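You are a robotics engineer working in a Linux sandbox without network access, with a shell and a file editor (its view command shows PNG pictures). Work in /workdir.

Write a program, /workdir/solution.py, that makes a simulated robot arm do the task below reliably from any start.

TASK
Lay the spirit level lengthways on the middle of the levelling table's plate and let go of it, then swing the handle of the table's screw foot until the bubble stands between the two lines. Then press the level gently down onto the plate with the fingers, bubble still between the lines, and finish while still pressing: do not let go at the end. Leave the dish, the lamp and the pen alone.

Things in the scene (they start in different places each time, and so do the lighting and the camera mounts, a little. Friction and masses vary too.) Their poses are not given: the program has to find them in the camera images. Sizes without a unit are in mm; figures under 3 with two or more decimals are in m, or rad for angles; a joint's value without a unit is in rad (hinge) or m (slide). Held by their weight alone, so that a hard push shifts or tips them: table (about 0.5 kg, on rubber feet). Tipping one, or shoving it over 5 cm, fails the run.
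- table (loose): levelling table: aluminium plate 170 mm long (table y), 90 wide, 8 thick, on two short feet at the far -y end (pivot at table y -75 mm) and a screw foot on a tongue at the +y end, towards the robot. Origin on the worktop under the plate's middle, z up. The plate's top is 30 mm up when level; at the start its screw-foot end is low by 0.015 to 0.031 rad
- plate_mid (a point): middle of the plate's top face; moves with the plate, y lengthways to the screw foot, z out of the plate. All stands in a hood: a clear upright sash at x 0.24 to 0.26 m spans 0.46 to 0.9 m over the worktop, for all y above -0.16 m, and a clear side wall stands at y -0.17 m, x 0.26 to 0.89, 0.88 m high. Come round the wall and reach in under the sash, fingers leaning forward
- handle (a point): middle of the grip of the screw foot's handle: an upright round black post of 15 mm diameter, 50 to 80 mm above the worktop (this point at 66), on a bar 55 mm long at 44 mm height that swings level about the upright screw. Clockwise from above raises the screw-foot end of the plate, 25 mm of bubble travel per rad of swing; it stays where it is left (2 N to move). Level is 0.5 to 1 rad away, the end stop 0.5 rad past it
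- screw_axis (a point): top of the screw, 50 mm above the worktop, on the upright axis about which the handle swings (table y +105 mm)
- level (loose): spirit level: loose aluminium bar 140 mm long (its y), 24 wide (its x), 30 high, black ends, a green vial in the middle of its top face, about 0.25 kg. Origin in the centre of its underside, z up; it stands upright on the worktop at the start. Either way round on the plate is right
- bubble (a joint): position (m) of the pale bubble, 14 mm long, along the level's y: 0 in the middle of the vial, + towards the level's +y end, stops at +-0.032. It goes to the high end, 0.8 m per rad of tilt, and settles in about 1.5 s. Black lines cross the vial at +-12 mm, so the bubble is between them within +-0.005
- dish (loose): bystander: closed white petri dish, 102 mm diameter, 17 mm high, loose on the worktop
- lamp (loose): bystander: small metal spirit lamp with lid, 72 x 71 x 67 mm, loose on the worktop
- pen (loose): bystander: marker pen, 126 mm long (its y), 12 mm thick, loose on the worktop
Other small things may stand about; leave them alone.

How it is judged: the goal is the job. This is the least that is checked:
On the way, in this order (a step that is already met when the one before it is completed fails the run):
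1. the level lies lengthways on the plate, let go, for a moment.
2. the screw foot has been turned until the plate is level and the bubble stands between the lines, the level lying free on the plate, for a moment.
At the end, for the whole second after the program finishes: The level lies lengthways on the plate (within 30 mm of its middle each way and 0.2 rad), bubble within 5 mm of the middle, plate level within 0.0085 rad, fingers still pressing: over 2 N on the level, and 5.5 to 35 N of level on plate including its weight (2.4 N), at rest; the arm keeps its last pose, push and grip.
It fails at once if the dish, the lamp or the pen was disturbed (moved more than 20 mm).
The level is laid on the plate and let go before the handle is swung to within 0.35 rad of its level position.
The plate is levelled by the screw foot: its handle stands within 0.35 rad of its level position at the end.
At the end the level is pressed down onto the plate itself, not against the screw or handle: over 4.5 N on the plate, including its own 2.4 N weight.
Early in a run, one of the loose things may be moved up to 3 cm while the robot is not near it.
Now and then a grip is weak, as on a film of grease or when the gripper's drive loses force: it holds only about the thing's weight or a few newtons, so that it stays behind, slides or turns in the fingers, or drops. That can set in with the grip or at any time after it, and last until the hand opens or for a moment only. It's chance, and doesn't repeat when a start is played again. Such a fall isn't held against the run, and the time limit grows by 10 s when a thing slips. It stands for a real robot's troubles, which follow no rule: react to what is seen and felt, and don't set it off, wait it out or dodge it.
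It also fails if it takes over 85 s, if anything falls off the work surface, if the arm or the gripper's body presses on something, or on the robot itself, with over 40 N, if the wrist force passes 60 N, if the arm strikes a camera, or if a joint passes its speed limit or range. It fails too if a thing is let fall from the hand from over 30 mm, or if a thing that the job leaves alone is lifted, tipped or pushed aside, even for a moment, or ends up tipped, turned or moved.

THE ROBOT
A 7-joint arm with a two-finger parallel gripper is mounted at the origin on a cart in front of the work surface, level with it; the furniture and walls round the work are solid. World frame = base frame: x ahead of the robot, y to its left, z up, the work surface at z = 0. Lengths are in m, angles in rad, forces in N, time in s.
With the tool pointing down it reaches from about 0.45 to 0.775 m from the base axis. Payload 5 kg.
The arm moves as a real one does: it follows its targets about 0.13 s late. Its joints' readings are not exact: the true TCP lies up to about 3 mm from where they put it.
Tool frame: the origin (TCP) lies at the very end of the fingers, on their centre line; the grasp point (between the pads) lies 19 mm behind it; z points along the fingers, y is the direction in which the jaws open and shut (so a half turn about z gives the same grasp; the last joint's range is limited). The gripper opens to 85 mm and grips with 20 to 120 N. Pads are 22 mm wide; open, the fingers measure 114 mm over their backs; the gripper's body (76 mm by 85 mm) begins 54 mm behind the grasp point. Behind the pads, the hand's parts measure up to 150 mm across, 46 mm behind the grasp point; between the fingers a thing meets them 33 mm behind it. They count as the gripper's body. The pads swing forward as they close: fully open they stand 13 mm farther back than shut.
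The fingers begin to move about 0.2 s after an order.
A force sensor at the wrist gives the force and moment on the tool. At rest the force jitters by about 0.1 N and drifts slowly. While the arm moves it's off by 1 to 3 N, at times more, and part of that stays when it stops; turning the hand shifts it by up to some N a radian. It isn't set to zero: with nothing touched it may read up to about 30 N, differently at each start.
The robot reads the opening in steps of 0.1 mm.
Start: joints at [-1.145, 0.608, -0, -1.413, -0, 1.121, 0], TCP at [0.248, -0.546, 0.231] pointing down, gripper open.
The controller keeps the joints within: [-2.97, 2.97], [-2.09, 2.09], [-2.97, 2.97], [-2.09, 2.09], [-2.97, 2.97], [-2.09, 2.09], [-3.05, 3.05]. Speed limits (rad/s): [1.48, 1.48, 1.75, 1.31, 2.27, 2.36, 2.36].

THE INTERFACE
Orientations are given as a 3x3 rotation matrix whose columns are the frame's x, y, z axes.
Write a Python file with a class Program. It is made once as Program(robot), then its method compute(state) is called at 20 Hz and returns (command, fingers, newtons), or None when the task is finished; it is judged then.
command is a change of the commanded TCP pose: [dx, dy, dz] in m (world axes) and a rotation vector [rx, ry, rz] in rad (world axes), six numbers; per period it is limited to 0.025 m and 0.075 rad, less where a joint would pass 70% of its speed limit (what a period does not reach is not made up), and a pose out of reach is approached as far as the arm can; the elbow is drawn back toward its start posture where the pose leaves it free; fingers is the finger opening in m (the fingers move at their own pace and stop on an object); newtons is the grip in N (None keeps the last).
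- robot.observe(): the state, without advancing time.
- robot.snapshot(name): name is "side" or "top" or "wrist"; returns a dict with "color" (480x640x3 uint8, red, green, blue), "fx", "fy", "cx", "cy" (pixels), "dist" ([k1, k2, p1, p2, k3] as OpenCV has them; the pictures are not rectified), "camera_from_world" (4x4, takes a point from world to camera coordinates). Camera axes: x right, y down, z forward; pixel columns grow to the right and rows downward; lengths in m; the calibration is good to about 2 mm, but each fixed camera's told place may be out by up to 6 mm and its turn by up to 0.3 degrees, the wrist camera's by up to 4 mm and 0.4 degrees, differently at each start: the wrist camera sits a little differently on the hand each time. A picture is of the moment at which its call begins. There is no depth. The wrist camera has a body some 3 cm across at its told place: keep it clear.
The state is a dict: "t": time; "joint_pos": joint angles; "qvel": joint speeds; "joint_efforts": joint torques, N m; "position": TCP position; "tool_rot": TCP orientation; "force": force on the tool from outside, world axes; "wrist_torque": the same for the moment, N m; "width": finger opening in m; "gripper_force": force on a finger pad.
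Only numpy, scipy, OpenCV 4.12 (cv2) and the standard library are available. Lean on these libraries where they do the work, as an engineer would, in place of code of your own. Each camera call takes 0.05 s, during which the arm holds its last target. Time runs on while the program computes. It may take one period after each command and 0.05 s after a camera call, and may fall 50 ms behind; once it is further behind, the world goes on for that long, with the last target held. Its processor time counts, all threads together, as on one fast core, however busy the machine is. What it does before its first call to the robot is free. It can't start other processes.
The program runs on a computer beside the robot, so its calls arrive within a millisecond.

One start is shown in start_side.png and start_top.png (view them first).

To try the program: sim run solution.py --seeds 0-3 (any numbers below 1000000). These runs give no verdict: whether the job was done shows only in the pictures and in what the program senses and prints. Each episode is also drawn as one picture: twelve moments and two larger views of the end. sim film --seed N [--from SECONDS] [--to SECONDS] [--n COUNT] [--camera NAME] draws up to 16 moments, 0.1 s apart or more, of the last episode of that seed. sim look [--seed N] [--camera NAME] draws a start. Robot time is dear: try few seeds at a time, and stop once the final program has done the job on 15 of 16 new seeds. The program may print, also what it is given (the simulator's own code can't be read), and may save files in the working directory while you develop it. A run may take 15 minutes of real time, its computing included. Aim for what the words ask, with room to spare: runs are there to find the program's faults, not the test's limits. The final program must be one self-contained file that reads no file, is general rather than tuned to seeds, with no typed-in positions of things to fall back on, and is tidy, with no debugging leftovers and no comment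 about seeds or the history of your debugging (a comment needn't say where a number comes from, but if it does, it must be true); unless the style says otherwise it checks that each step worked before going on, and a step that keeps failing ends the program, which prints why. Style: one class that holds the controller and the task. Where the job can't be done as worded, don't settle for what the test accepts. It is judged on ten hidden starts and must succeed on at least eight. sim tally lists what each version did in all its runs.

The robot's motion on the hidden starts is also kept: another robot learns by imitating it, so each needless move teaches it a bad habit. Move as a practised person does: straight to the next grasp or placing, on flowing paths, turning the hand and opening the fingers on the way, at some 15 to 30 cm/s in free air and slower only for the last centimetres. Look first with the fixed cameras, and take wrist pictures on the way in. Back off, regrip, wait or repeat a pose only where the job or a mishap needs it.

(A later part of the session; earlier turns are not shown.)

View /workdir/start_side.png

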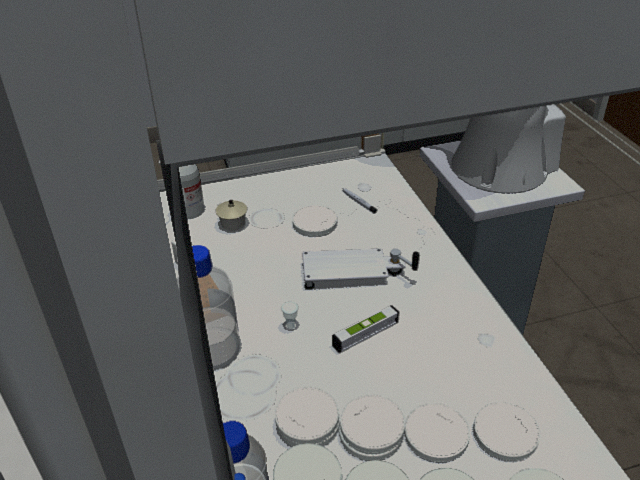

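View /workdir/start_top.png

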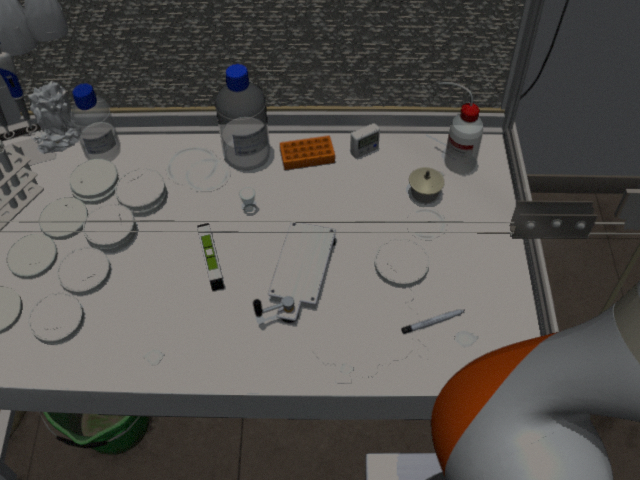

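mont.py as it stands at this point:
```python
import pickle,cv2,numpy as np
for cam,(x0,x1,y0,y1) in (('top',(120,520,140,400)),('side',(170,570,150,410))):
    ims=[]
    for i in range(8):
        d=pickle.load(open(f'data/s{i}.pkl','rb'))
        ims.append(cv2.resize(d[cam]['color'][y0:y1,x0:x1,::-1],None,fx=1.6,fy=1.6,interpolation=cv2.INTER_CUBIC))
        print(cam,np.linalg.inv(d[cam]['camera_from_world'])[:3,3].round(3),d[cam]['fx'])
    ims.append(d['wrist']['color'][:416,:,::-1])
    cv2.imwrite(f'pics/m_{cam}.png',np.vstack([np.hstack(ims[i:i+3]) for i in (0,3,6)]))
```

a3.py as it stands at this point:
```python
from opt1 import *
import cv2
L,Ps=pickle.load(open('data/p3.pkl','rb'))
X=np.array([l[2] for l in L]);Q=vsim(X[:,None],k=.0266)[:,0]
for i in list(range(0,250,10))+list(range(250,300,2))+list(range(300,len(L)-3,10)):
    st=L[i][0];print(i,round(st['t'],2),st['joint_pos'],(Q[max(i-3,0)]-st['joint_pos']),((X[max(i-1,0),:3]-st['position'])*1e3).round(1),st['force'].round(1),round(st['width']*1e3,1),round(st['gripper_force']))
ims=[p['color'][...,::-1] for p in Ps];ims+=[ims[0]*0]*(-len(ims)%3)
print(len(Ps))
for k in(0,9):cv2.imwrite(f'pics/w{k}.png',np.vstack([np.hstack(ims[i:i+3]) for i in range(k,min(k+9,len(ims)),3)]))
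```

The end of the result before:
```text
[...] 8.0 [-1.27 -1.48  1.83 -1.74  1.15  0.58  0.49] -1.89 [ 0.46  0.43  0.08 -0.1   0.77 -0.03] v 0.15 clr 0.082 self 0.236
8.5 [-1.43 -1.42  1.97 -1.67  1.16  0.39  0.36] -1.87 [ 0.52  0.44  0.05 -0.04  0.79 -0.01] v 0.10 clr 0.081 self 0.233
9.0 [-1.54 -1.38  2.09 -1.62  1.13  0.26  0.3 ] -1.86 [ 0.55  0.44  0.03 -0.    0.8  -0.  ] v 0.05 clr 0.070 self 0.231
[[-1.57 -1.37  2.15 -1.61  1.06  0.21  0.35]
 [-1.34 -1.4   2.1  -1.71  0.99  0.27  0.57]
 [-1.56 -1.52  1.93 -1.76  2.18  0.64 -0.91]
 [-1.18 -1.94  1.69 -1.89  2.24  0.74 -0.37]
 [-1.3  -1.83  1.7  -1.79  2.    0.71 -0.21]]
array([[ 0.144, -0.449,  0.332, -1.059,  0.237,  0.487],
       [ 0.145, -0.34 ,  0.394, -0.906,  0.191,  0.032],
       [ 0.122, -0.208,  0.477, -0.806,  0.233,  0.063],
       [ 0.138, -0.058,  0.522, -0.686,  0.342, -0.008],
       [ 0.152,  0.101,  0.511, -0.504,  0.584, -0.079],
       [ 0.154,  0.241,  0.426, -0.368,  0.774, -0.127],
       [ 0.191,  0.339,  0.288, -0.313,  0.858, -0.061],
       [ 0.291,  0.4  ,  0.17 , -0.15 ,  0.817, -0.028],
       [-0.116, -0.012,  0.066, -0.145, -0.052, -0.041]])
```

```bash
cd /workdir; cat > solution.py <<'E'
"""Lay a spirit level on a levelling table inside a hood, level the plate and press on the level.

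A hand pose is [x, y, z, heading, lean, roll]: lean tips the fingers from straight down towards
the heading, with the wrist camera on top. A thing's pose is [x, y, heading], the heading running
along it and away from the robot.
"""
import cv2
import numpy as np
from scipy.interpolate import BSpline
from scipy.spatial.transform import Rotation

PERIOD = 0.05
UP = np.array([0, 0, 1.0, 0, 0, 0])

# Arm: joint axes and link lengths with the arm upright, and how it follows its commands.
AXES = np.array([[0, 0, 1], [0, 1, 0], [0, 0, 1], [0, -1, 0], [0, 0, 1], [0, 1, 0], [0, 0, 1.0]])
LINKS = np.array([0.36, 0, 0.42, 0, 0.40, 0, 0.2994])
SPEED_LIMITS = np.array([1.48, 1.48, 1.75, 1.31, 2.27, 2.36, 2.36])
LAG_WEIGHTS = np.array([0.02, 0.25, 0.34, 0.21, 0.10, 0.05, 0.02, 0.01])   # newest command first
POSTURE_JOINTS = np.array([0, 1, 1, 1, 1, 1, 0.0])    # joints drawn back to the start posture
POSTURE_GAIN = 0.02                                   # per period
POSTURE_STEPS = (0.009, 0.015)                        # range of its largest step per period
MIN_SPAN = 0.417                                      # shoulder to wrist, elbow nearly at its limit
# Hand as boxes in the tool frame: half sizes in x, y and z, and the z of the centre.
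HAND_BOXES = np.array([[0.014, 0.042, 0.023, -0.023], [0.020, 0.068, 0.033, -0.078],
                       [0.038, 0.043, 0.044, -0.117], [0.045, 0.045, 0.050, -0.210]])

# Hood: the sash's lower edge, and spline control poses that fold the arm over its shoulder,
# past the side wall, and bring it in under the sash with the elbow low on the left.
SASH_X, SASH_Z = 0.25, 0.46
WAY_IN = np.array([[0.158, -0.456, 0.324, -1.08, 0.21, 0.35],
                   [0.147, -0.346, 0.391, -0.95, 0.19, 0.08],
                   [0.120, -0.214, 0.473, -0.84, 0.22, 0.04],
                   [0.135, -0.062, 0.522, -0.70, 0.33, -0.01],
                   [0.151, 0.101, 0.508, -0.49, 0.57, -0.10],
                   [0.157, 0.245, 0.418, -0.32, 0.74, -0.15],
                   [0.191, 0.348, 0.281, -0.20, 0.83, -0.11],
                   [0.290, 0.415, 0.170, -0.02, 0.80, -0.08]])
WORK_AREA = ((0.54, 0.30, 0.0), (0.26, 0.36))         # searched part of the worktop: pose, half sizes

# Things.
LEVEL_HEIGHT = 0.030
VIAL_LENGTH = 0.080
BUBBLE_RAISE = 0.001                                  # of the bubble's face over the vial's
BUBBLE_PER_RAD = 0.025                                # of handle swing
PLATE_TOP = 0.030
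PLATE_SAG = 0.023                                     # middle of the range of start tilts
PLATE_MID_Z = PLATE_TOP - 0.075 * PLATE_SAG
CORNER_SCREWS = np.array([[-1, 1], [1, 1], [-1, -1], [1, -1]]) * [0.077, 0.037]
SCREW_FOOT = 0.105
HANDLE_ARM = 0.055
POST_RADIUS, POST_MID_Z, POST_TOP_Z = 0.0075, 0.065, 0.080

# Handling.
OPENING, PUSH_OPENING, PINCH_OPENING = 0.052, 0.005, 0.025
FIRM_GRIP, LIGHT_GRIP = 40, 20
GRASP_LEANS = np.radians([38, 42, 46, 50, 54, 58])
CARRY_Z = 0.044                                       # of the level's underside
HANDLE_LEAN = np.radians(54)
PAD_HALF_WIDTH = 0.011
PRESS_FORCE = 8.0
PRESS_BACK = 0.028                                    # from the level's middle: bubble stays in view
TRIES = 4


class Program:
    def __init__(self, robot):
        self.robot = robot
        self.state = None
        self.opening, self.grip = OPENING, FIRM_GRIP
        self.camera_shift = 0.0         # correction of the wrist camera's place, along the jaws
        self.level_z = 0.0              # height of the level's underside
        self.level = self.table = self.post = self.bubble = None
        self.lean = self.grip_ahead = self.rest = None
        self.steps = self.run()

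    def compute(self, state):
        self.state = state
        try:
            return next(self.steps, None)
        except RuntimeError as reason:
            print(f"stopped at {state['t']:.1f} s: {reason}")
            return None

    # ------------------------------------------------------------------ task

    def run(self):
        self.start_control()
        self.survey()
        yield from self.lay_level()
        yield from self.level_plate()
        yield from self.press_level()

    def survey(self):
        """Find the level, the table and the handle with the fixed cameras."""
        for _ in range(TRIES):
            shots = [self.robot.snapshot(name) for name in ("side", "top")]
            levels = [seen for shot in shots if (seen := self.find_level(shot, 0.0)) is not None]
            tables = [seen for shot in shots if (seen := self.find_table(shot)) is not None]
            if levels and tables:
                self.level, self.table = np.mean(levels, axis=0), np.mean(tables, axis=0)
                self.post = self.find_post(shots)
                return
        raise RuntimeError("the fixed cameras do not show the level and the table")

    def lay_level(self):
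        """Put the level on the plate, again if it slips; ends with the hand behind the handle."""
        route, seconds = WAY_IN, 8.0
        for _ in range(TRIES):
            yield from self.reach_level(route, seconds)
            if (yield from self.carry_level()):
                if (yield from self.reach_handle()):
                    return
                print("the level is not lying where it should: taking it again")
            yield from self.find_level_again()
            route, seconds = [], 1.6
        raise RuntimeError("could not lay the level on the plate")

    def reach_level(self, route, seconds):
        """Go along the route to the level, correcting the aim from wrist pictures."""
        self.opening, self.grip = OPENING, FIRM_GRIP
        grasp = self.grasp_pose(GRASP_LEANS[2], 0.01)
        if len(route):
            route = [*route, grasp + [-0.105, 0.012, 0.08, -0.04, -0.04, -0.04]]
        path = self.choose_grip(self.curve([*route, grasp + 0.04 * UP, grasp], seconds))
        if len(route):
            yield from self.follow(path[:-44])
            shot = self.wrist_shot()
            self.track_level(shot)
            self.track_table(shot)
            path = self.choose_grip(path[-44:])
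            yield from self.follow(path[:-22])
            self.track_level(self.wrist_shot())
            path = self.retarget(path[-22:], self.grasp_pose(self.lean, self.grip_ahead))
        yield from self.follow(path)

    def carry_level(self):
        """Grip the level, set it down and let go. True if it was set down on the plate."""
        self.opening = 0.0
        yield from self.wait_for_fingers()
        shot = self.wrist_shot()
        held = self.level_in_hand(shot)
        if held is None or not 0.019 < self.state["width"] < 0.029:
            print("the grip missed the level")
            yield from self.let_go()
            return False
        self.calibrate_camera(shot)
        grasp = self.aim.copy()
        self.rest, goal = self.rest_pose(self.lean, self.grip_ahead)
        path, on_plate, slipped = self.carry_path(grasp, goal), True, False
        for step, pose in enumerate(path):
            yield from self.follow([pose])
            if self.state["width"] < 0.015:
                print("the level fell from the fingers")
                yield from self.let_go()
                return False
            if not slipped and step % 8 == 7:
                now = self.level_in_hand(self.wrist_shot())
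                slipped = now is None or np.abs(now - held).max() > 4
                if slipped:
                    print("the level slipped in the fingers")
                    on_plate = abs(self.local(self.table, self.aim[:2])[1]) < 0.07
            if slipped and (not on_plate or np.linalg.norm((pose - goal)[:2]) < 0.02):
                break
        if not on_plate:
            goal = grasp
        if slipped:
            above = np.r_[goal[:2], self.aim[2], goal[3:]]
            yield from self.follow(self.curve([above], 0.2 + 8 * np.linalg.norm((above - self.aim)[:2])))
            yield from self.lower_slipped_level(goal)
        elif not (yield from self.touch_down(goal[2] - 0.004, 2.0)):
            print("the plate was not felt under the level")
        yield from self.let_go()
        return on_plate

    def lower_slipped_level(self, goal):
        """Lower with a light grip, so that a level hanging askew turns flat as it lands."""
        self.grip = LIGHT_GRIP
        yield from self.touch_down(goal[2], 9.0, speed=0.03)

    def let_go(self):
        self.opening = OPENING
        yield from self.wait_for_fingers()

    def find_level_again(self):
        """Draw back to where the wrist camera sees the level, and find it there."""
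        seen = self.find_level(self.robot.snapshot("side"), self.level_z)
        spot = self.level if seen is None else seen
        self.opening = OPENING
        view = np.r_[spot[:2] - 0.04 * self.ahead(spot[2]), 0.115, min(spot[2], self.aim[3]), 0.9, 0]
        lifted = np.r_[self.aim[:2], max(self.aim[2], 0.11), self.aim[3:]]
        yield from self.follow(self.within_reach(self.curve([lifted, view], 1.4)))
        for _ in range(TRIES):
            shot = self.wrist_shot()
            for height in (0.0, PLATE_MID_Z, PLATE_MID_Z / 2):
                seen = self.find_level(shot, height)
                if seen is not None:
                    self.level, self.level_z = seen, height
                    self.track_table(shot)
                    return
            yield from self.hold(0.2)
        raise RuntimeError("the level is out of sight or no longer upright")

    def reach_handle(self):
        """Go behind the handle's post, checking on the way that the level lies as intended."""
        goal = self.push_pose(self.post, self.push_heading(), 0.018)
        over = np.r_[self.post, 0.135, goal[3:]]
        path = self.within_reach(self.curve([self.aim + 0.045 * UP, over, goal + 0.045 * UP, goal], 2.2))
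        yield from self.follow(path[:-13])
        shot = self.wrist_shot()
        self.track_table(shot)
        self.level_z = PLATE_MID_Z
        seen = self.track_level(shot)
        error = np.abs(self.level - self.rest)
        if not seen or error[:2].max() > 0.010 or error[2] > 0.06:
            yield from self.follow(self.braking(path[-13:]))
            return False
        self.bubble = self.read_bubble(shot)
        self.opening, self.grip = PUSH_OPENING, LIGHT_GRIP
        yield from self.follow(self.retarget(path[-13:], self.push_pose(self.post, goal[3], 0.012)))
        return True

    def level_plate(self):
        """Swing the handle by what the bubble asks for, until it stands in the middle."""
        for _ in range(TRIES):
            if self.bubble > 0:
                yield from self.push_handle((self.bubble - 0.0005) / BUBBLE_PER_RAD)
            else:
                yield from self.pull_handle(-self.bubble / BUBBLE_PER_RAD)
            yield from self.watch_bubble()
            if -0.003 < self.bubble < 0.002:
                return
        raise RuntimeError(f"the bubble stays {self.bubble * 1000:.1f} mm off the middle")

    def handle_arc(self, swing, count):
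        """Places of the post over a clockwise swing that starts and ends at rest."""
        arm = self.post - self.screw_axis()
        start = np.arctan2(arm[1], arm[0])
        turned = swing * self.ease(np.linspace(0, 1, count))
        return self.post + HANDLE_ARM * (self.ahead(start - turned) - self.ahead(start)), turned

    def push_handle(self, swing):
        """Push the post round with the fingertips, which follow its face as it turns."""
        heading = self.aim[3]
        posts, turned = self.handle_arc(swing, 8)
        rolled = POST_RADIUS * (turned - swing / 2)[:, None] * self.ahead(heading + np.pi / 2)
        poses = [self.push_pose(post, heading, 0.0) for post in posts + rolled]
        yield from self.follow(self.curve(poses[1:-1] + poses[-1:], 0.7 + 1.8 * swing), limit=12)
        self.post = posts[-1]

    def pull_handle(self, swing):
        """Take the post between the pads and draw it back after an overshoot."""
        heading = self.aim[3]
        self.opening = PINCH_OPENING
        yield from self.wait_for_fingers()
        yield from self.follow(self.curve([self.push_pose(self.post, heading, -0.022)], 0.7), limit=12)
        self.opening = 0.0
        yield from self.wait_for_fingers()
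        posts, _ = self.handle_arc(-swing, 20)
        yield from self.follow([self.push_pose(post, heading, -0.022) for post in posts], limit=20)
        self.post = posts[-1]
        self.opening = PINCH_OPENING
        yield from self.wait_for_fingers()
        yield from self.follow(self.curve([self.push_pose(self.post, heading, 0.005)], 0.7))
        self.opening = PUSH_OPENING

    def watch_bubble(self):
        """Read the bubble until it has come to rest."""
        yield from self.hold(0.4)
        readings = []
        while len(readings) < 2 or abs(readings[-1] - readings[-2]) > 0.0004:
            if len(readings) > 15:
                raise RuntimeError("the bubble does not come to rest")
            yield from self.hold(0.2)
            shot = self.wrist_shot()
            self.track_level(shot)
            readings.append(self.read_bubble(shot))
        self.bubble = readings[-1]

    def press_level(self):
        """Come over the post onto the level and press on it with the shut fingertips."""
        spot = self.level[:2] - PRESS_BACK * self.ahead(self.level[2])
        edge = PAD_HALF_WIDTH * np.array([np.cos(HANDLE_LEAN), np.sin(HANDLE_LEAN)])
        heading = self.turn_for_reach(np.r_[spot, PLATE_TOP + LEVEL_HEIGHT + 0.04], self.level[2] - 0.15)
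        goal = np.r_[spot + edge[0] * self.ahead(heading), PLATE_TOP + LEVEL_HEIGHT + edge[1],
                     heading, HANDLE_LEAN, 0]
        clear = self.aim - np.r_[0.012 * self.ahead(self.aim[3]), 0, 0, 0, 0]
        self.opening = 0.0
        poses = [clear + 0.012 * UP, clear + 0.05 * UP, goal + 0.04 * UP, goal + 0.006 * UP]
        yield from self.follow(self.within_reach(self.curve(poses, 1.8)), limit=12)
        if not (yield from self.touch_down(goal[2] - 0.006, 2.0)):
            raise RuntimeError("the fingers did not meet the level")
        for _ in range(TRIES):
            yield from self.regulate_press()
            yield from self.watch_bubble()
            if abs(self.pressing() - PRESS_FORCE) < 2.5:
                break
        else:
            raise RuntimeError(f"the press does not hold: {self.pressing():.1f} N")
        if abs(self.bubble) > 0.005:
            raise RuntimeError(f"under the press the bubble is {self.bubble * 1000:.1f} mm off")
        print(f"done: pressing with {self.pressing():.1f} N, bubble at {self.bubble * 1000:+.1f} mm")

    def regulate_press(self):
        steady = 0
        for _ in range(60):
            error = PRESS_FORCE - self.pressing()
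            steady = steady + 1 if abs(error) < 1.0 else 0
            if steady == 3:
                return
            yield self.command(self.aim - np.clip(1e-5 * error, -1e-4, 1e-4) * UP)

    # ------------------------------------------------------------------ poses and planning

    def grasp_pose(self, lean, grip_ahead, level=None, underside=None):
        """Pads on the level's sides, as deep as keeps the knuckles off its top."""
        level = self.level if level is None else level
        underside = self.level_z if underside is None else underside
        depth = min(0.016, 0.050 * np.cos(lean) - 0.020 * np.sin(lean) - 0.002)
        return np.r_[level[:2] + grip_ahead * self.ahead(level[2]),
                     underside + LEVEL_HEIGHT - depth, level[2], lean, 0]

    def rest_pose(self, lean, grip_ahead):
        """The level's and the hand's pose on the plate: its middle, or as near as the elbow folds."""
        outward = np.r_[0.02 * self.table[:2] / np.linalg.norm(self.table[:2]), -0.13]
        for share in np.linspace(0, 1, 21):
            rest = self.table + share * outward
            if self.span(self.grasp_pose(lean, grip_ahead, rest, CARRY_Z - 0.006)) > MIN_SPAN:
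                break
        hand = self.grasp_pose(lean, grip_ahead, rest, PLATE_MID_Z + grip_ahead * PLATE_SAG)
        hand[4] += PLATE_SAG if self.level_z == 0 else 0
        return rest, hand

    def carry_path(self, grasp, goal):
        """Up, clear of the plate's edge and in front of the post, across, and down to near the plate."""
        height = goal[2] + CARRY_Z - PLATE_MID_Z
        lifted, middle, above = (np.r_[p[:2], height, p[3:]]
                                 for p in (grasp, 0.75 * grasp + 0.25 * goal, goal))
        behind = (goal - middle)[:2] @ self.ahead(self.table[2])
        middle[:2] += max(0.0, behind - 0.005) * self.ahead(self.table[2])
        path = self.curve([lifted, middle + 0.006 * UP, above, goal + 0.003 * UP], 2.4, start=grasp)
        return self.within_reach(path)

    def choose_grip(self, path):
        """Pick the lean and the place of the grip, and bend the path to end there.

        The elbow cannot be commanded, so each choice is played through on a model of the arm. A steep
        hand brings the forearm near the sash; a flat one needs the elbow folded further than it goes
        and brings the hand near the post.
        """
        options = [(lean, ahead) for lean in GRASP_LEANS for ahead in (0.010, 0.022, 0.034, 0.046)]
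        approaches, paths, costs = [], [], []
        for lean, ahead in options:
            grasp = self.grasp_pose(lean, ahead)
            rest, goal = self.rest_pose(lean, ahead)
            approaches.append(self.retarget(path, grasp))
            paths.append(np.vstack([approaches[-1], [grasp] * 14, self.carry_path(grasp, goal), [goal] * 26]))
            costs.append(1000 * np.linalg.norm((rest - self.table)[:2]) + 150 * ahead
                         + 12 * abs(lean - (self.lean or GRASP_LEANS[2])))
        paths = np.stack(paths, axis=1)[::2]
        sash_gap, speed = self.predict_arm(paths, 2)
        costs = (np.array(costs) + 1000 * np.maximum(0, 0.03 - sash_gap) + 20 * np.maximum(0, speed - 0.6)
                 + 2000 * np.maximum(0, 0.008 - self.post_gap(paths)))
        best = np.argmin(costs)
        self.lean, self.grip_ahead = options[best]
        return approaches[best]

    def predict_arm(self, paths, stride):
        """Least forearm-to-sash gap and greatest share of a speed limit on each of several paths."""
        paths = np.tile(paths, (1, len(POSTURE_STEPS), 1))
        cap = stride * np.repeat(POSTURE_STEPS, paths.shape[1] // len(POSTURE_STEPS))[:, None]
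        joints = np.tile(self.state["joint_pos"], (paths.shape[1], 1))
        forearms, speeds = [], []
        for pose, target in zip(paths, self.orientation(paths)):
            points, axes, tool = self.forward_kinematics(joints)
            jacobian = np.concatenate([np.cross(axes, points[:, 7:] - points[:, :7]), axes], axis=2)
            inverse = jacobian @ np.linalg.inv(jacobian.swapaxes(1, 2) @ jacobian + 1e-4 * np.eye(6))
            turn = 0.5 * np.cross(tool, target, axis=1).sum(axis=2)
            step = np.einsum("njk,nk->nj", inverse, np.c_[pose[:, :3] - points[:, 7], turn])
            free = (np.eye(7) - inverse @ jacobian.swapaxes(1, 2)) * POSTURE_JOINTS
            pull = stride * POSTURE_GAIN * np.einsum("njk,nk->nj", free, self.posture - joints)
            pull /= np.einsum("njj->n", free)[:, None]
            step += pull / (1 + (np.linalg.norm(pull, axis=1, keepdims=True) / cap) ** 4) ** 0.25
            joints = joints + step
            forearms.append(points[:, [3, 5]])
            speeds.append(np.abs(step / SPEED_LIMITS).max(axis=1) / (stride * PERIOD))
        share = np.linspace(0, 1, 9)
        points = np.einsum("sk,tnkx->tnsx", np.c_[1 - share, share], np.array(forearms))
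        gap = np.hypot(points[..., 0] - SASH_X, np.maximum(0, SASH_Z - points[..., 2]))
        gap -= np.interp(share, [0, 0.5, 1], [0.125, 0.09, 0.09])
        return (gap.min(axis=(0, 2)).reshape(len(POSTURE_STEPS), -1).min(axis=0),
                np.max(speeds[2:], axis=0).reshape(len(POSTURE_STEPS), -1).max(axis=0))

    def post_gap(self, paths):
        """Least gap between the hand and the top of the handle's post on each of several paths."""
        top = np.r_[self.post, POST_TOP_Z - POST_RADIUS]
        local = np.einsum("tnij,tni->tnj", self.orientation(paths), top - paths[..., :3])
        outside = np.abs(local[:, :, None] - np.outer(HAND_BOXES[:, 3], [0, 0, 1])) - HAND_BOXES[:, :3]
        gap = np.linalg.norm(np.maximum(outside, 0), axis=3) + np.minimum(outside.max(axis=3), 0)
        return gap.min(axis=(0, 2)) - POST_RADIUS

    def screw_axis(self):
        return self.table[:2] - SCREW_FOOT * self.ahead(self.table[2])

    def push_pose(self, post, heading, gap):
        """Fingertips' upper edge at the given gap behind the post."""
        back = POST_RADIUS + PAD_HALF_WIDTH * np.cos(HANDLE_LEAN) + gap
        return np.r_[post - back * self.ahead(heading), POST_MID_Z - 0.004, heading, HANDLE_LEAN, 0]

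    def push_heading(self):
        """As near the direction in which the post has to go as the elbow allows."""
        arm = self.post - self.screw_axis()
        heading = np.arctan2(arm[1], arm[0]) - np.pi / 2 - 0.4
        return self.turn_for_reach(np.r_[self.post - 0.035 * self.ahead(heading), 0.11], heading)

    def turn_for_reach(self, point, heading):
        """Turn the heading to the right until the wrist is far enough from the shoulder."""
        headings = heading - np.arange(0, 1.2, 0.02)
        spans = self.span(np.array([[*point, h, HANDLE_LEAN, 0] for h in headings]))
        return headings[np.argmax(spans > MIN_SPAN + 0.008)]

    def wrist_from_shoulder(self, pose):
        return pose[..., :3] - LINKS[6] * self.orientation(pose)[..., 2] - [0, 0, LINKS[0]]

    def span(self, pose):
        return np.linalg.norm(self.wrist_from_shoulder(pose), axis=-1)

    def within_reach(self, path):
        """Slide forward those poses of a path that would fold the elbow too far."""
        wrist, ahead = self.wrist_from_shoulder(path), self.ahead(path[:, 3])
        along = (wrist[:, :2] * ahead).sum(axis=1)
        lack = np.maximum(0, (MIN_SPAN - 0.002) ** 2 - (wrist ** 2).sum(axis=1))
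        shift = np.sqrt(along ** 2 + lack) - np.abs(along)
        return path + np.pad(shift[:, None] * ahead, ((0, 0), (0, 4)))

    def curve(self, poses, seconds, start=None):
        """One pose per period along a B-spline from rest to rest."""
        start = self.aim if start is None else start
        control = np.array([start, start, *poses, poses[-1]])
        knots = np.r_[0, 0, 0, np.linspace(0, 1, len(control) - 2), 1, 1, 1]
        return BSpline(knots, control, 3)(np.linspace(0, 1, round(seconds / PERIOD) + 1)[1:])

    def retarget(self, path, goal):
        """Bend the last three seconds of a path smoothly, so that it ends at the goal."""
        count = min(len(path), 60)
        share = (np.arange(len(path)) + 1 - (len(path) - count)) / (0.75 * count)
        return path + self.ease(np.clip(share, 0, 1))[:, None] * (goal - path[-1])

    def braking(self, path):
        """Come to rest from the speed at which the path starts."""
        return self.aim + np.cumsum([0.8, 0.6, 0.4, 0.2])[:, None] * (path[0] - self.aim)

    @staticmethod
    def ease(share):
        return share * share * (3 - 2 * share)

    @staticmethod
    def ahead(heading):
        return np.stack([np.cos(heading), np.sin(heading)], axis=-1)

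    def local(self, thing, point):
        """A point's offset ahead of and to the left of a thing."""
        return self.ahead(thing[2] + np.array([0, np.pi / 2])) @ (point - thing[:2])

    @staticmethod
    def orientation(pose):
        angles = (pose[..., 3:] * [1, -1, 1]).reshape(-1, 3)
        return (Rotation.from_euler("ZYX", angles).as_matrix() * [1, -1, -1]).reshape(*pose.shape[:-1], 3, 3)

    @staticmethod
    def forward_kinematics(joints):
        """Points on the joint axes and the TCP, the axes, and the tool's orientation, per joint vector."""
        turns = Rotation.from_rotvec((joints[..., None] * AXES).reshape(-1, 3)).as_matrix()
        frames = turns.reshape(-1, 7, 3, 3)
        for i in range(1, 7):
            frames[:, i] = frames[:, i - 1] @ frames[:, i]
        points = np.zeros((len(joints), 8, 3))
        points[:, 1:] = np.cumsum(frames[..., 2] * LINKS[:, None], axis=1)
        return points, np.einsum("njab,jb->nja", frames, AXES), frames[:, 6] * [-1, -1, 1]

    # ------------------------------------------------------------------ control

    def start_control(self):
        angles = Rotation.from_matrix(self.state["tool_rot"] * [1, -1, -1]).as_euler("ZYX")
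        self.aim = np.r_[self.state["position"], angles * [1, -1, 1]]
        self.posture = self.state["joint_pos"].copy()
        self.sent = np.tile(self.aim, (len(LAG_WEIGHTS), 1))
        self.sent_at = self.state["t"]
        self.free_force = self.state["force"].copy()

    def command(self, pose):
        """The command that takes the target to a pose, making up for what the controller has dropped."""
        for _ in range(round((self.state["t"] - self.sent_at) / PERIOD) - 1):
            self.sent = np.vstack([self.sent[0], self.sent[:-1]])
        angles = Rotation.from_matrix(self.state["tool_rot"] * [1, -1, -1]).as_euler("ZYX")
        dropped = np.r_[self.state["position"], angles * [1, -1, 1]] - LAG_WEIGHTS @ self.sent
        slack = np.repeat([0.001, 0.008], 3)
        self.sent += 0.4 * (dropped - np.clip(dropped, -slack, slack))
        step = pose - self.sent[0]
        step /= max(1, np.linalg.norm(step[:3]) / 0.02, np.linalg.norm(step[3:]) / 0.05)
        before, after = self.orientation(np.array([self.sent[0], self.sent[0] + step]))
        self.sent = np.vstack([self.sent[0] + step, self.sent[:-1]])
        self.aim, self.sent_at = np.array(pose), self.state["t"]
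        return np.r_[step[:3], Rotation.from_matrix(after @ before.T).as_rotvec()], self.opening, self.grip

    def follow(self, path, limit=30):
        """Go along a path; a force over the limit, on top of the sensor's drift, ends the program."""
        for pose in path:
            yield self.command(pose)
            change = self.state["force"] - self.free_force
            if np.linalg.norm(change) > limit:
                yield self.command(np.r_[self.state["position"], self.aim[3:]])
                raise RuntimeError(f"the hand met something with {np.linalg.norm(change):.0f} N")
            self.free_force += np.clip(change, -0.3, 0.3)

    def hold(self, seconds):
        for _ in range(round(seconds / PERIOD)):
            yield self.command(self.aim)

    def wait_for_fingers(self):
        """Hold still until the fingers have reached their opening or stopped on something."""
        yield from self.hold(0.3)
        for _ in range(25):
            before = self.state["width"]
            if abs(before - self.opening) < 0.008:
                return
            yield self.command(self.aim)
            if abs(self.state["width"] - before) < 0.0003:
                return

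    def pressing(self):
        return self.state["force"][2] - self.free_force[2]

    def touch_down(self, lowest, force, speed=0.007):
        """Sink until the hand is pushed up with the given force. False if it never is."""
        while self.pressing() < force:
            if self.state["position"][2] < lowest + 0.0002:
                return False
            if abs(self.pressing()) < 0.7:
                self.free_force += 0.3 * (self.state["force"] - self.free_force)
            yield self.command(self.aim - min(speed * PERIOD, self.aim[2] - lowest) * UP)
        yield self.command(np.r_[self.aim[:2], self.state["position"][2], self.aim[3:]])
        return True

    # ------------------------------------------------------------------ vision

    def wrist_shot(self):
        shot = self.robot.snapshot("wrist")
        transform = np.array(shot["camera_from_world"])
        transform[:3, 3] -= transform[:3, :3] @ self.state["tool_rot"][:, 1] * self.camera_shift
        return {**shot, "camera_from_world": transform}

    @staticmethod
    def project(shot, points):
        """Pixels of world points; the lenses have radial distortion."""
        transform, (k1, k2, _, _, k3) = shot["camera_from_world"], shot["dist"]
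        seen = points @ transform[:3, :3].T + transform[:3, 3]
        ray = seen[..., :2] / np.maximum(seen[..., 2:], 1e-3)
        r2 = np.minimum(ray[..., :1] ** 2 + ray[..., 1:] ** 2, 1.6)
        ray *= 1 + r2 * (k1 + r2 * (k2 + r2 * k3))
        return (ray * [shot["fx"], shot["fy"]] + [shot["cx"], shot["cy"]]).astype(np.float32)

    @staticmethod
    def at_height(shot, points, z):
        """Slide world points along the camera's lines of sight to height z."""
        eye = np.linalg.inv(shot["camera_from_world"])[:3, 3]
        return eye[:2] + (points - eye)[..., :2] * ((z - eye[2]) / (points[..., 2] - eye[2]))[..., None]

    def plan_view(self, shot, pose, half_sizes, z, step):
        """The picture laid onto a level rectangle (rows ahead, columns to the left), and its points."""
        along, across = (np.arange(-half, half + step / 2, step) for half in half_sizes)
        points = np.full((len(along), len(across), 3), z)
        points[..., :2] = (np.asarray(pose[:2]) + along[:, None, None] * self.ahead(pose[2])
                           + across[:, None] * self.ahead(pose[2] + np.pi / 2))
        return cv2.remap(shot["color"], self.project(shot, points), None, cv2.INTER_LINEAR), points

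    @staticmethod
    def green(image):
        mask = cv2.inRange(cv2.cvtColor(image, cv2.COLOR_RGB2HSV), (28, 115, 22), (56, 255, 255))
        return cv2.morphologyEx(mask, cv2.MORPH_OPEN, np.ones((2, 2), np.uint8), anchor=(0, 0))

    def fit_vial(self, shot, guess, z):
        """Pose and length of the green patch round a guess, taken to lie at height z."""
        image, points = self.plan_view(shot, guess, (0.06, 0.025), z, 0.0005)
        patch = cv2.findNonZero(self.green(image))
        if patch is None or len(patch) < 600:
            return None, 0.0
        filled = cv2.fillConvexPoly(np.zeros(image.shape[:2], np.uint8), cv2.convexHull(patch), 1)
        inside = points[filled > 0][:, :2]
        variances, axes = np.linalg.eigh(np.cov(inside.T))
        return np.r_[inside.mean(axis=0), np.arctan(axes[1, 1] / axes[0, 1])], np.sqrt(12 * variances[1])

    def find_level(self, shot, underside):
        """Pose of the level if a whole vial of the right size shows with the level at that height."""
        z = underside + LEVEL_HEIGHT
        image, points = self.plan_view(shot, *WORK_AREA, z, 0.003)
        mask = self.green(image)
        count, labels = cv2.connectedComponents(cv2.dilate(mask, np.ones((9, 9), np.uint8)))
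        for label in range(1, count):
            patch = points[(labels == label) & (mask > 0)][:, :2]
            if 25 < len(patch) < 300:
                axis = np.linalg.eigh(np.cov(patch.T))[1][:, 1]
                pose, length = self.fit_vial(shot, [*patch.mean(axis=0), np.arctan2(axis[1], axis[0])], z)
                if abs(length - VIAL_LENGTH) < 0.005:
                    return pose
        return None

    def track_level(self, shot):
        seen = self.find_level(shot, self.level_z)
        if seen is not None:
            self.level = seen
        return seen is not None

    def level_in_hand(self, shot):
        """Pixel row of the vial's far end and its width between the pads: both change in a slip."""
        column = round(shot["cx"])
        widths = np.count_nonzero(self.green(shot["color"][150:420, column - 60:column + 60]), axis=1)
        rows = np.flatnonzero(widths > 12)
        return np.array([rows[0], 2 * np.percentile(widths[-60:], 75)]) if len(rows) > 30 else None

    def calibrate_camera(self, shot):
        """The gripped level is centred on the TCP, which shows the wrist camera's sideways error."""
        seen, _ = self.fit_vial(shot, self.level, self.level_z + LEVEL_HEIGHT)
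        if seen is not None:
            jaws = self.state["tool_rot"][:2, 1]
            shift = np.clip((self.state["position"][:2] - seen[:2]) @ jaws, -0.005, 0.005)
            self.camera_shift += shift
            self.table[:2] += shift * jaws
            self.post += shift * jaws

    def read_bubble(self, shot):
        """Offset of the bubble from the vial's middle, positive away from the robot."""
        z = self.level_z + LEVEL_HEIGHT + BUBBLE_RAISE
        image, points = self.plan_view(shot, self.level, (0.039, 0.003), z, 0.00025)
        profile = image[..., 2].mean(axis=1)
        dark, bright = np.percentile(profile, [40, 93])
        if bright - dark < 15:
            raise RuntimeError("the bubble cannot be seen")
        mask = (profile > (dark + bright) / 2).astype(np.uint8)
        _, _, stats, centres = cv2.connectedComponentsWithStats(cv2.dilate(mask[:, None], np.ones((13, 1))))
        return centres[1 + np.argmax(stats[1:, cv2.CC_STAT_AREA]), 1] * 0.00025 - 0.039

    def find_table(self, shot, near=None):
        """Pose of the plate from the four dark screw heads in its corners (three do, near a guess)."""
        area = WORK_AREA if near is None else (near, (0.13, 0.10))
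        image, points = self.plan_view(shot, *area, PLATE_MID_Z, 0.0015)
        grey = np.log(cv2.cvtColor(image, cv2.COLOR_RGB2GRAY).astype(np.float32) + 10)
        grey = cv2.GaussianBlur(grey, (0, 0), 1.5)
        xx, yy, xy = (cv2.Sobel(grey, -1, *order) for order in ((2, 0), (0, 2), (1, 1)))
        dot = (xx + yy) / 2 - np.hypot((xx - yy) / 2, xy)
        peaks = (dot == cv2.dilate(dot, np.ones((5, 5)))) & (dot > 0.08)
        spots, strength = points[peaks], np.minimum(dot[peaks] / 0.15, 1)
        sides = spots[None, :, :2] - spots[:, None, :2]
        pairs = ((np.abs(np.linalg.norm(sides, axis=2) - 2 * CORNER_SCREWS[1, 0]) < 0.007)
                 & (sides[..., 0] > np.abs(sides[..., 1])))
        best, best_score = None, 3.0 if near is None else 2.3
        for first, second in np.argwhere(pairs):
            heading = np.arctan2(*sides[first, second, ::-1])
            corners = CORNER_SCREWS @ self.ahead(heading + np.array([0, np.pi / 2]))
            for side in (0, 2):
                placed = corners - corners[side:side + 2].mean(axis=0) + spots[[first, second], :2].mean(axis=0)
                misses = np.linalg.norm(placed[:, None] - spots[:, :2], axis=2)
                nearest, miss = misses.argmin(axis=1), misses.min(axis=1)
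                score = strength[nearest] @ np.exp(-(miss / 0.007) ** 2)
                if score > best_score:
                    best, best_score = (nearest[miss < 0.006], CORNER_SCREWS[miss < 0.006]), score
        if best is None:
            return None
        model = best[1] @ [1, 1j]
        seen = self.at_height(shot, spots[best[0]], PLATE_MID_Z + PLATE_SAG * model.real) @ [1, 1j]
        heading = np.angle(np.vdot(model - model.mean(), seen - seen.mean()))
        centre = seen.mean() - model.mean() * np.exp(1j * heading)
        return np.array([centre.real, centre.imag, heading])

    def track_table(self, shot):
        seen = self.find_table(shot, self.table)
        if seen is not None:
            if self.rest is not None:
                self.rest = self.rest + seen - self.table
            self.table = seen
        self.post = self.centre_post(shot, self.find_post([shot]))

    def find_post(self, shots):
        """The place on the handle's circle, off the plate, that looks like a black post."""
        places = self.screw_axis() + HANDLE_ARM * self.ahead(self.table[2] + np.linspace(1.0, 3.0, 101))
        if self.post is not None:
            near = np.linalg.norm(places - self.post, axis=1) < 0.045
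            places = places[near] if near.any() else places
        axes = np.concatenate(np.broadcast_arrays(
            places[:, None], np.linspace(-0.011, 0.011, 7)[:, None] + POST_MID_Z), axis=2)[..., :3]
        brightness = 0
        for shot in shots:
            grey = cv2.GaussianBlur(cv2.cvtColor(shot["color"], cv2.COLOR_RGB2GRAY), (0, 0), 2)
            samples = cv2.remap(grey, self.project(shot, axes), None, cv2.INTER_LINEAR, borderValue=255)
            brightness = brightness + samples.mean(axis=1)
        return places[np.argmin(brightness)]

    def centre_post(self, shot, guess):
        """Centre of the dark patch at the guess, if it has the size of the post."""
        image, points = self.plan_view(shot, [*guess, 0.0], (0.04, 0.04), POST_MID_Z, 0.0005)
        grey = cv2.cvtColor(image, cv2.COLOR_RGB2GRAY)
        middle = len(grey) // 2
        black = np.median(grey[middle - 4:middle + 5, middle - 4:middle + 5])
        mask = (grey < black + 0.22 * (np.percentile(grey, 80) - black)).astype(np.uint8)
        mask = cv2.morphologyEx(mask, cv2.MORPH_OPEN, cv2.getStructuringElement(cv2.MORPH_ELLIPSE, (19, 19)))
        labels = cv2.connectedComponents(mask)[1]
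        patch = points[labels == labels[middle, middle]][:, :2]
        centre = patch.mean(axis=0)
        plausible = mask[middle, middle] and len(patch) < 3000 and np.linalg.norm(centre - guess) < 0.006
        return centre if plausible else guess
E
cat > tp.py <<'E'
import pickle,numpy as np,time,solution as S
np.set_printoptions(precision=4,suppress=True,linewidth=200)
class R:
    def snapshot(s,n):return s.d[n]
for i in range(20):
    r=R();r.d=pickle.load(open(f'data/s{i}.pkl','rb'));p=S.Program(r);p.state=r.d['st'];t=time.time();p.start_control();p.survey();t=time.time()-t
    a=p.post-p.screw_axis()
    print(i,p.level,p.table,round(np.arctan2(a[1],a[0])-p.table[2],2),[round(p.fit_vial(r.d[c],p.level,.03)[1],4) for c in('side','top')],[p.find_table(r.d[c]) is not None for c in('side','top')],'%.0f ms'%(t*1e3))
    if i==0:p0=p
L,Ps=pickle.load(open('data/p3.pkl','rb'));p=p0
for k,s in enumerate(Ps):
    p.state=s['st'];p.level_z=0 if k<7 else S.PLATE_MID_Z;t=time.time()
    ok=p.track_level(s);tb=p.find_table(s,p.table);out=[k,ok,p.level,round(p.fit_vial(s,p.level,p.level_z+.03)[1],4),tb,p.level_in_hand(s)]
    if tb is not None: p.track_table(s);out+=[p.find_post([s]),p.post,np.linalg.norm(p.post-p.screw_axis()).round(4)]
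    if ok: out.append(round(p.read_bubble(s)*1e3,2))
    print(*out,'%.0f ms'%((time.time()-t)*1e3))
E
OMP_NUM_THREADS=1 python3 tp.py
```

```text
0 [0.526  0.4479 0.1886] [ 0.5133  0.2569 -0.266 ] 2.32 [np.float64(0.0793), np.float64(0.0794)] [True, True] 94 ms
1 [0.4816 0.456  0.1895] [0.4975 0.2889 0.0342] 1.9 [np.float64(0.0803), np.float64(0.0801)] [True, True] 59 ms
2 [0.5177 0.4349 0.098 ] [ 0.4904  0.2622 -0.2434] 2.14 [np.float64(0.0792), np.float64(0.0799)] [True, True] 60 ms
3 [0.4844 0.4372 0.2567] [ 0.4664  0.2477 -0.081 ] 1.9 [np.float64(0.0804), np.float64(0.0796)] [True, True] 66 ms
4 [0.4777 0.4518 0.3059] [ 0.5322  0.2653 -0.2473] 2.06 [np.float64(0.0778), np.float64(0.0788)] [True, True] 54 ms
5 [0.48   0.4353 0.0152] [ 0.523   0.2787 -0.1789] 1.82 [np.float64(0.0798), np.float64(0.079)] [True, True] 56 ms
6 [0.5023 0.4514 0.2352] [ 0.5045  0.2605 -0.1536] 2.38 [np.float64(0.0791), np.float64(0.0786)] [True, True] 54 ms
7 [0.5224 0.4231 0.2821] [ 0.5122  0.2856 -0.1964] 1.98 [np.float64(0.0793), np.float64(0.0805)] [True, True] 58 ms
8 [0.4807 0.4314 0.037 ] [ 0.484   0.2814 -0.0185] 2.2 [np.float64(0.0795), np.float64(0.0793)] [True, True] 68 ms
9 [0.5312 0.4556 0.0057] [ 0.5367  0.2606 -0.0175] 2.26 [np.float64(0.0784), np.float64(0.0796)] [True, True] 58 ms
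10 [0.4623 0.4523 0.1507] [ 0.5367  0.2547 -0.2191] 2.08 [np.float64(0.0787), np.float64(0.0774)] [True, True] 59 ms
11 [0.5239 0.4215 0.3321] [ 0.4702  0.2618 -0.2595] 1.82 [np.float64(0.0781), np.float64(0.079)] [True, True] 55 ms
12 [0.4694 0.4481 0.315 ] [ 0.4809  0.2871 -0.2092] 1.98 [np.float64(0.0796), np.float64(0.0793)] [True, True] 60 ms
13 [0.521  0.4423 0.3256] [ 0.53    0.2807 -0.1865] 1.94 [np.float64(0.0805), np.float64(0.0742)] [True, True] 62 ms
14 [0.4957 0.4554 0.167 ] [0.5287 0.2621 0.0075] 2.0 [np.float64(0.0797), np.float64(0.0796)] [True, True] 68 ms
15 [0.46   0.4534 0.1614] [ 0.5133  0.2845 -0.2588] 2.12 [np.float64(0.08), np.float64(0.0779)] [True, True] 62 ms
16 [0.4527 0.4518 0.0133] [ 0.5062  0.2575 -0.1552] 2.08 [np.float64(0.08), np.float64(0.0796)] [True, True] 59 ms
17 [0.476  0.4353 0.256 ] [ 0.5227  0.244  -0.1521] 1.88 [np.float64(0.0795), np.float64(0.0781)] [True, True] 57 ms
18 [0.495  0.4508 0.168 ] [ 0.4916  0.2807 -0.2452] 2.28 [np.float64(0.0797), np.float64(0.0794)] [True, True] 64 ms
19 [0.5123 0.4565 0.1122] [ 0.4985  0.2912 -0.2468] 1.9 [np.float64(0.0798), np.float64(0.077)] [True, True] 65 ms
0 True [0.5169 0.4447 0.2019] 0.0784 [ 0.5068  0.2538 -0.2616] None [0.3825 0.331 ] [0.3838 0.3317] 0.0551 -0.88 26 ms
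1 True [0.5183 0.4444 0.1987] 0.0792 [ 0.5078  0.2532 -0.2536] None [0.387  0.3311] [0.3858 0.3315] 0.0557 -1.0 26 ms
2 True [0.5196 0.4441 0.1982] 0.0799 [ 0.5093  0.253  -0.2558] [3. 0.] [0.3836 0.329 ] [0.3836 0.329 ] 0.055 -1.13 29 ms
3 True [0.5204 0.4436 0.1988] 0.0804 None [74.  0.] -0.75 20 ms
4 False [0.5204 0.4436 0.1988] 0.0721 None [108.  94.] 14 ms
5 False [0.5204 0.4436 0.1988] 0.0723 None [105.  94.] 15 ms
6 False [0.5204 0.4436 0.1988] 0.0569 [ 0.5107  0.2632 -0.2648] None [0.3929 0.3432] [0.3929 0.3432] 0.055 26 ms
7 False [0.5204 0.4436 0.1988] 0.0713 None [105.  94.] 13 ms
8 True [0.5294 0.4023 0.0991] 0.0826 None [105.  94.] -9.25 16 ms
9 True [ 0.5173  0.2557 -0.2605] 0.0813 None [105.  94.] 4.63 18 ms
10 True [ 0.5132  0.2556 -0.2605] 0.0753 None [105.  94.] 12.0 17 ms
11 False [ 0.5132  0.2556 -0.2605] 0.0732 None [103.  96.] 16 ms
12 True [ 0.5097  0.2568 -0.2649] 0.076 [0.5157 0.2181 0.7632] [121.  80.] [0.4293 0.1995] [0.4293 0.1995] 0.055 19.5 29 ms
13 True [ 0.5069  0.2579 -0.2669] 0.0811 [ 0.5174  0.2118 -0.1366] [81.  0.] [0.4372 0.2756] [0.4384 0.2788] 0.0583 22.0 32 ms
14 True [ 0.5065  0.2585 -0.2751] 0.0822 [ 0.5079  0.2534 -0.26  ] [16.  0.] [0.4471 0.3175] [0.4471 0.3175] 0.055 22.0 34 ms
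15 True [ 0.5063  0.2588 -0.2751] 0.0825 [ 0.5078  0.2535 -0.2546] [0. 0.] [0.4443 0.3197] [0.4443 0.3197] 0.055 22.0 35 ms
16 True [ 0.5064  0.2589 -0.2756] 0.0832 [ 0.508   0.2537 -0.2579] None [0.4447 0.32  ] [0.4447 0.32  ] 0.055 22.0 33 ms
17 True [ 0.5112  0.2683 -0.3093] 0.0791 [ 0.5111  0.2627 -0.257 ] None [0.3905 0.341 ] [0.4323 0.3394] 0.055 21.75 33 ms
18 True [ 0.514   0.256  -0.2661] 0.0796 [ 0.5158  0.2511 -0.2705] None [0.3922 0.3294] [0.3921 0.3298] 0.0554 23.12 30 ms
```

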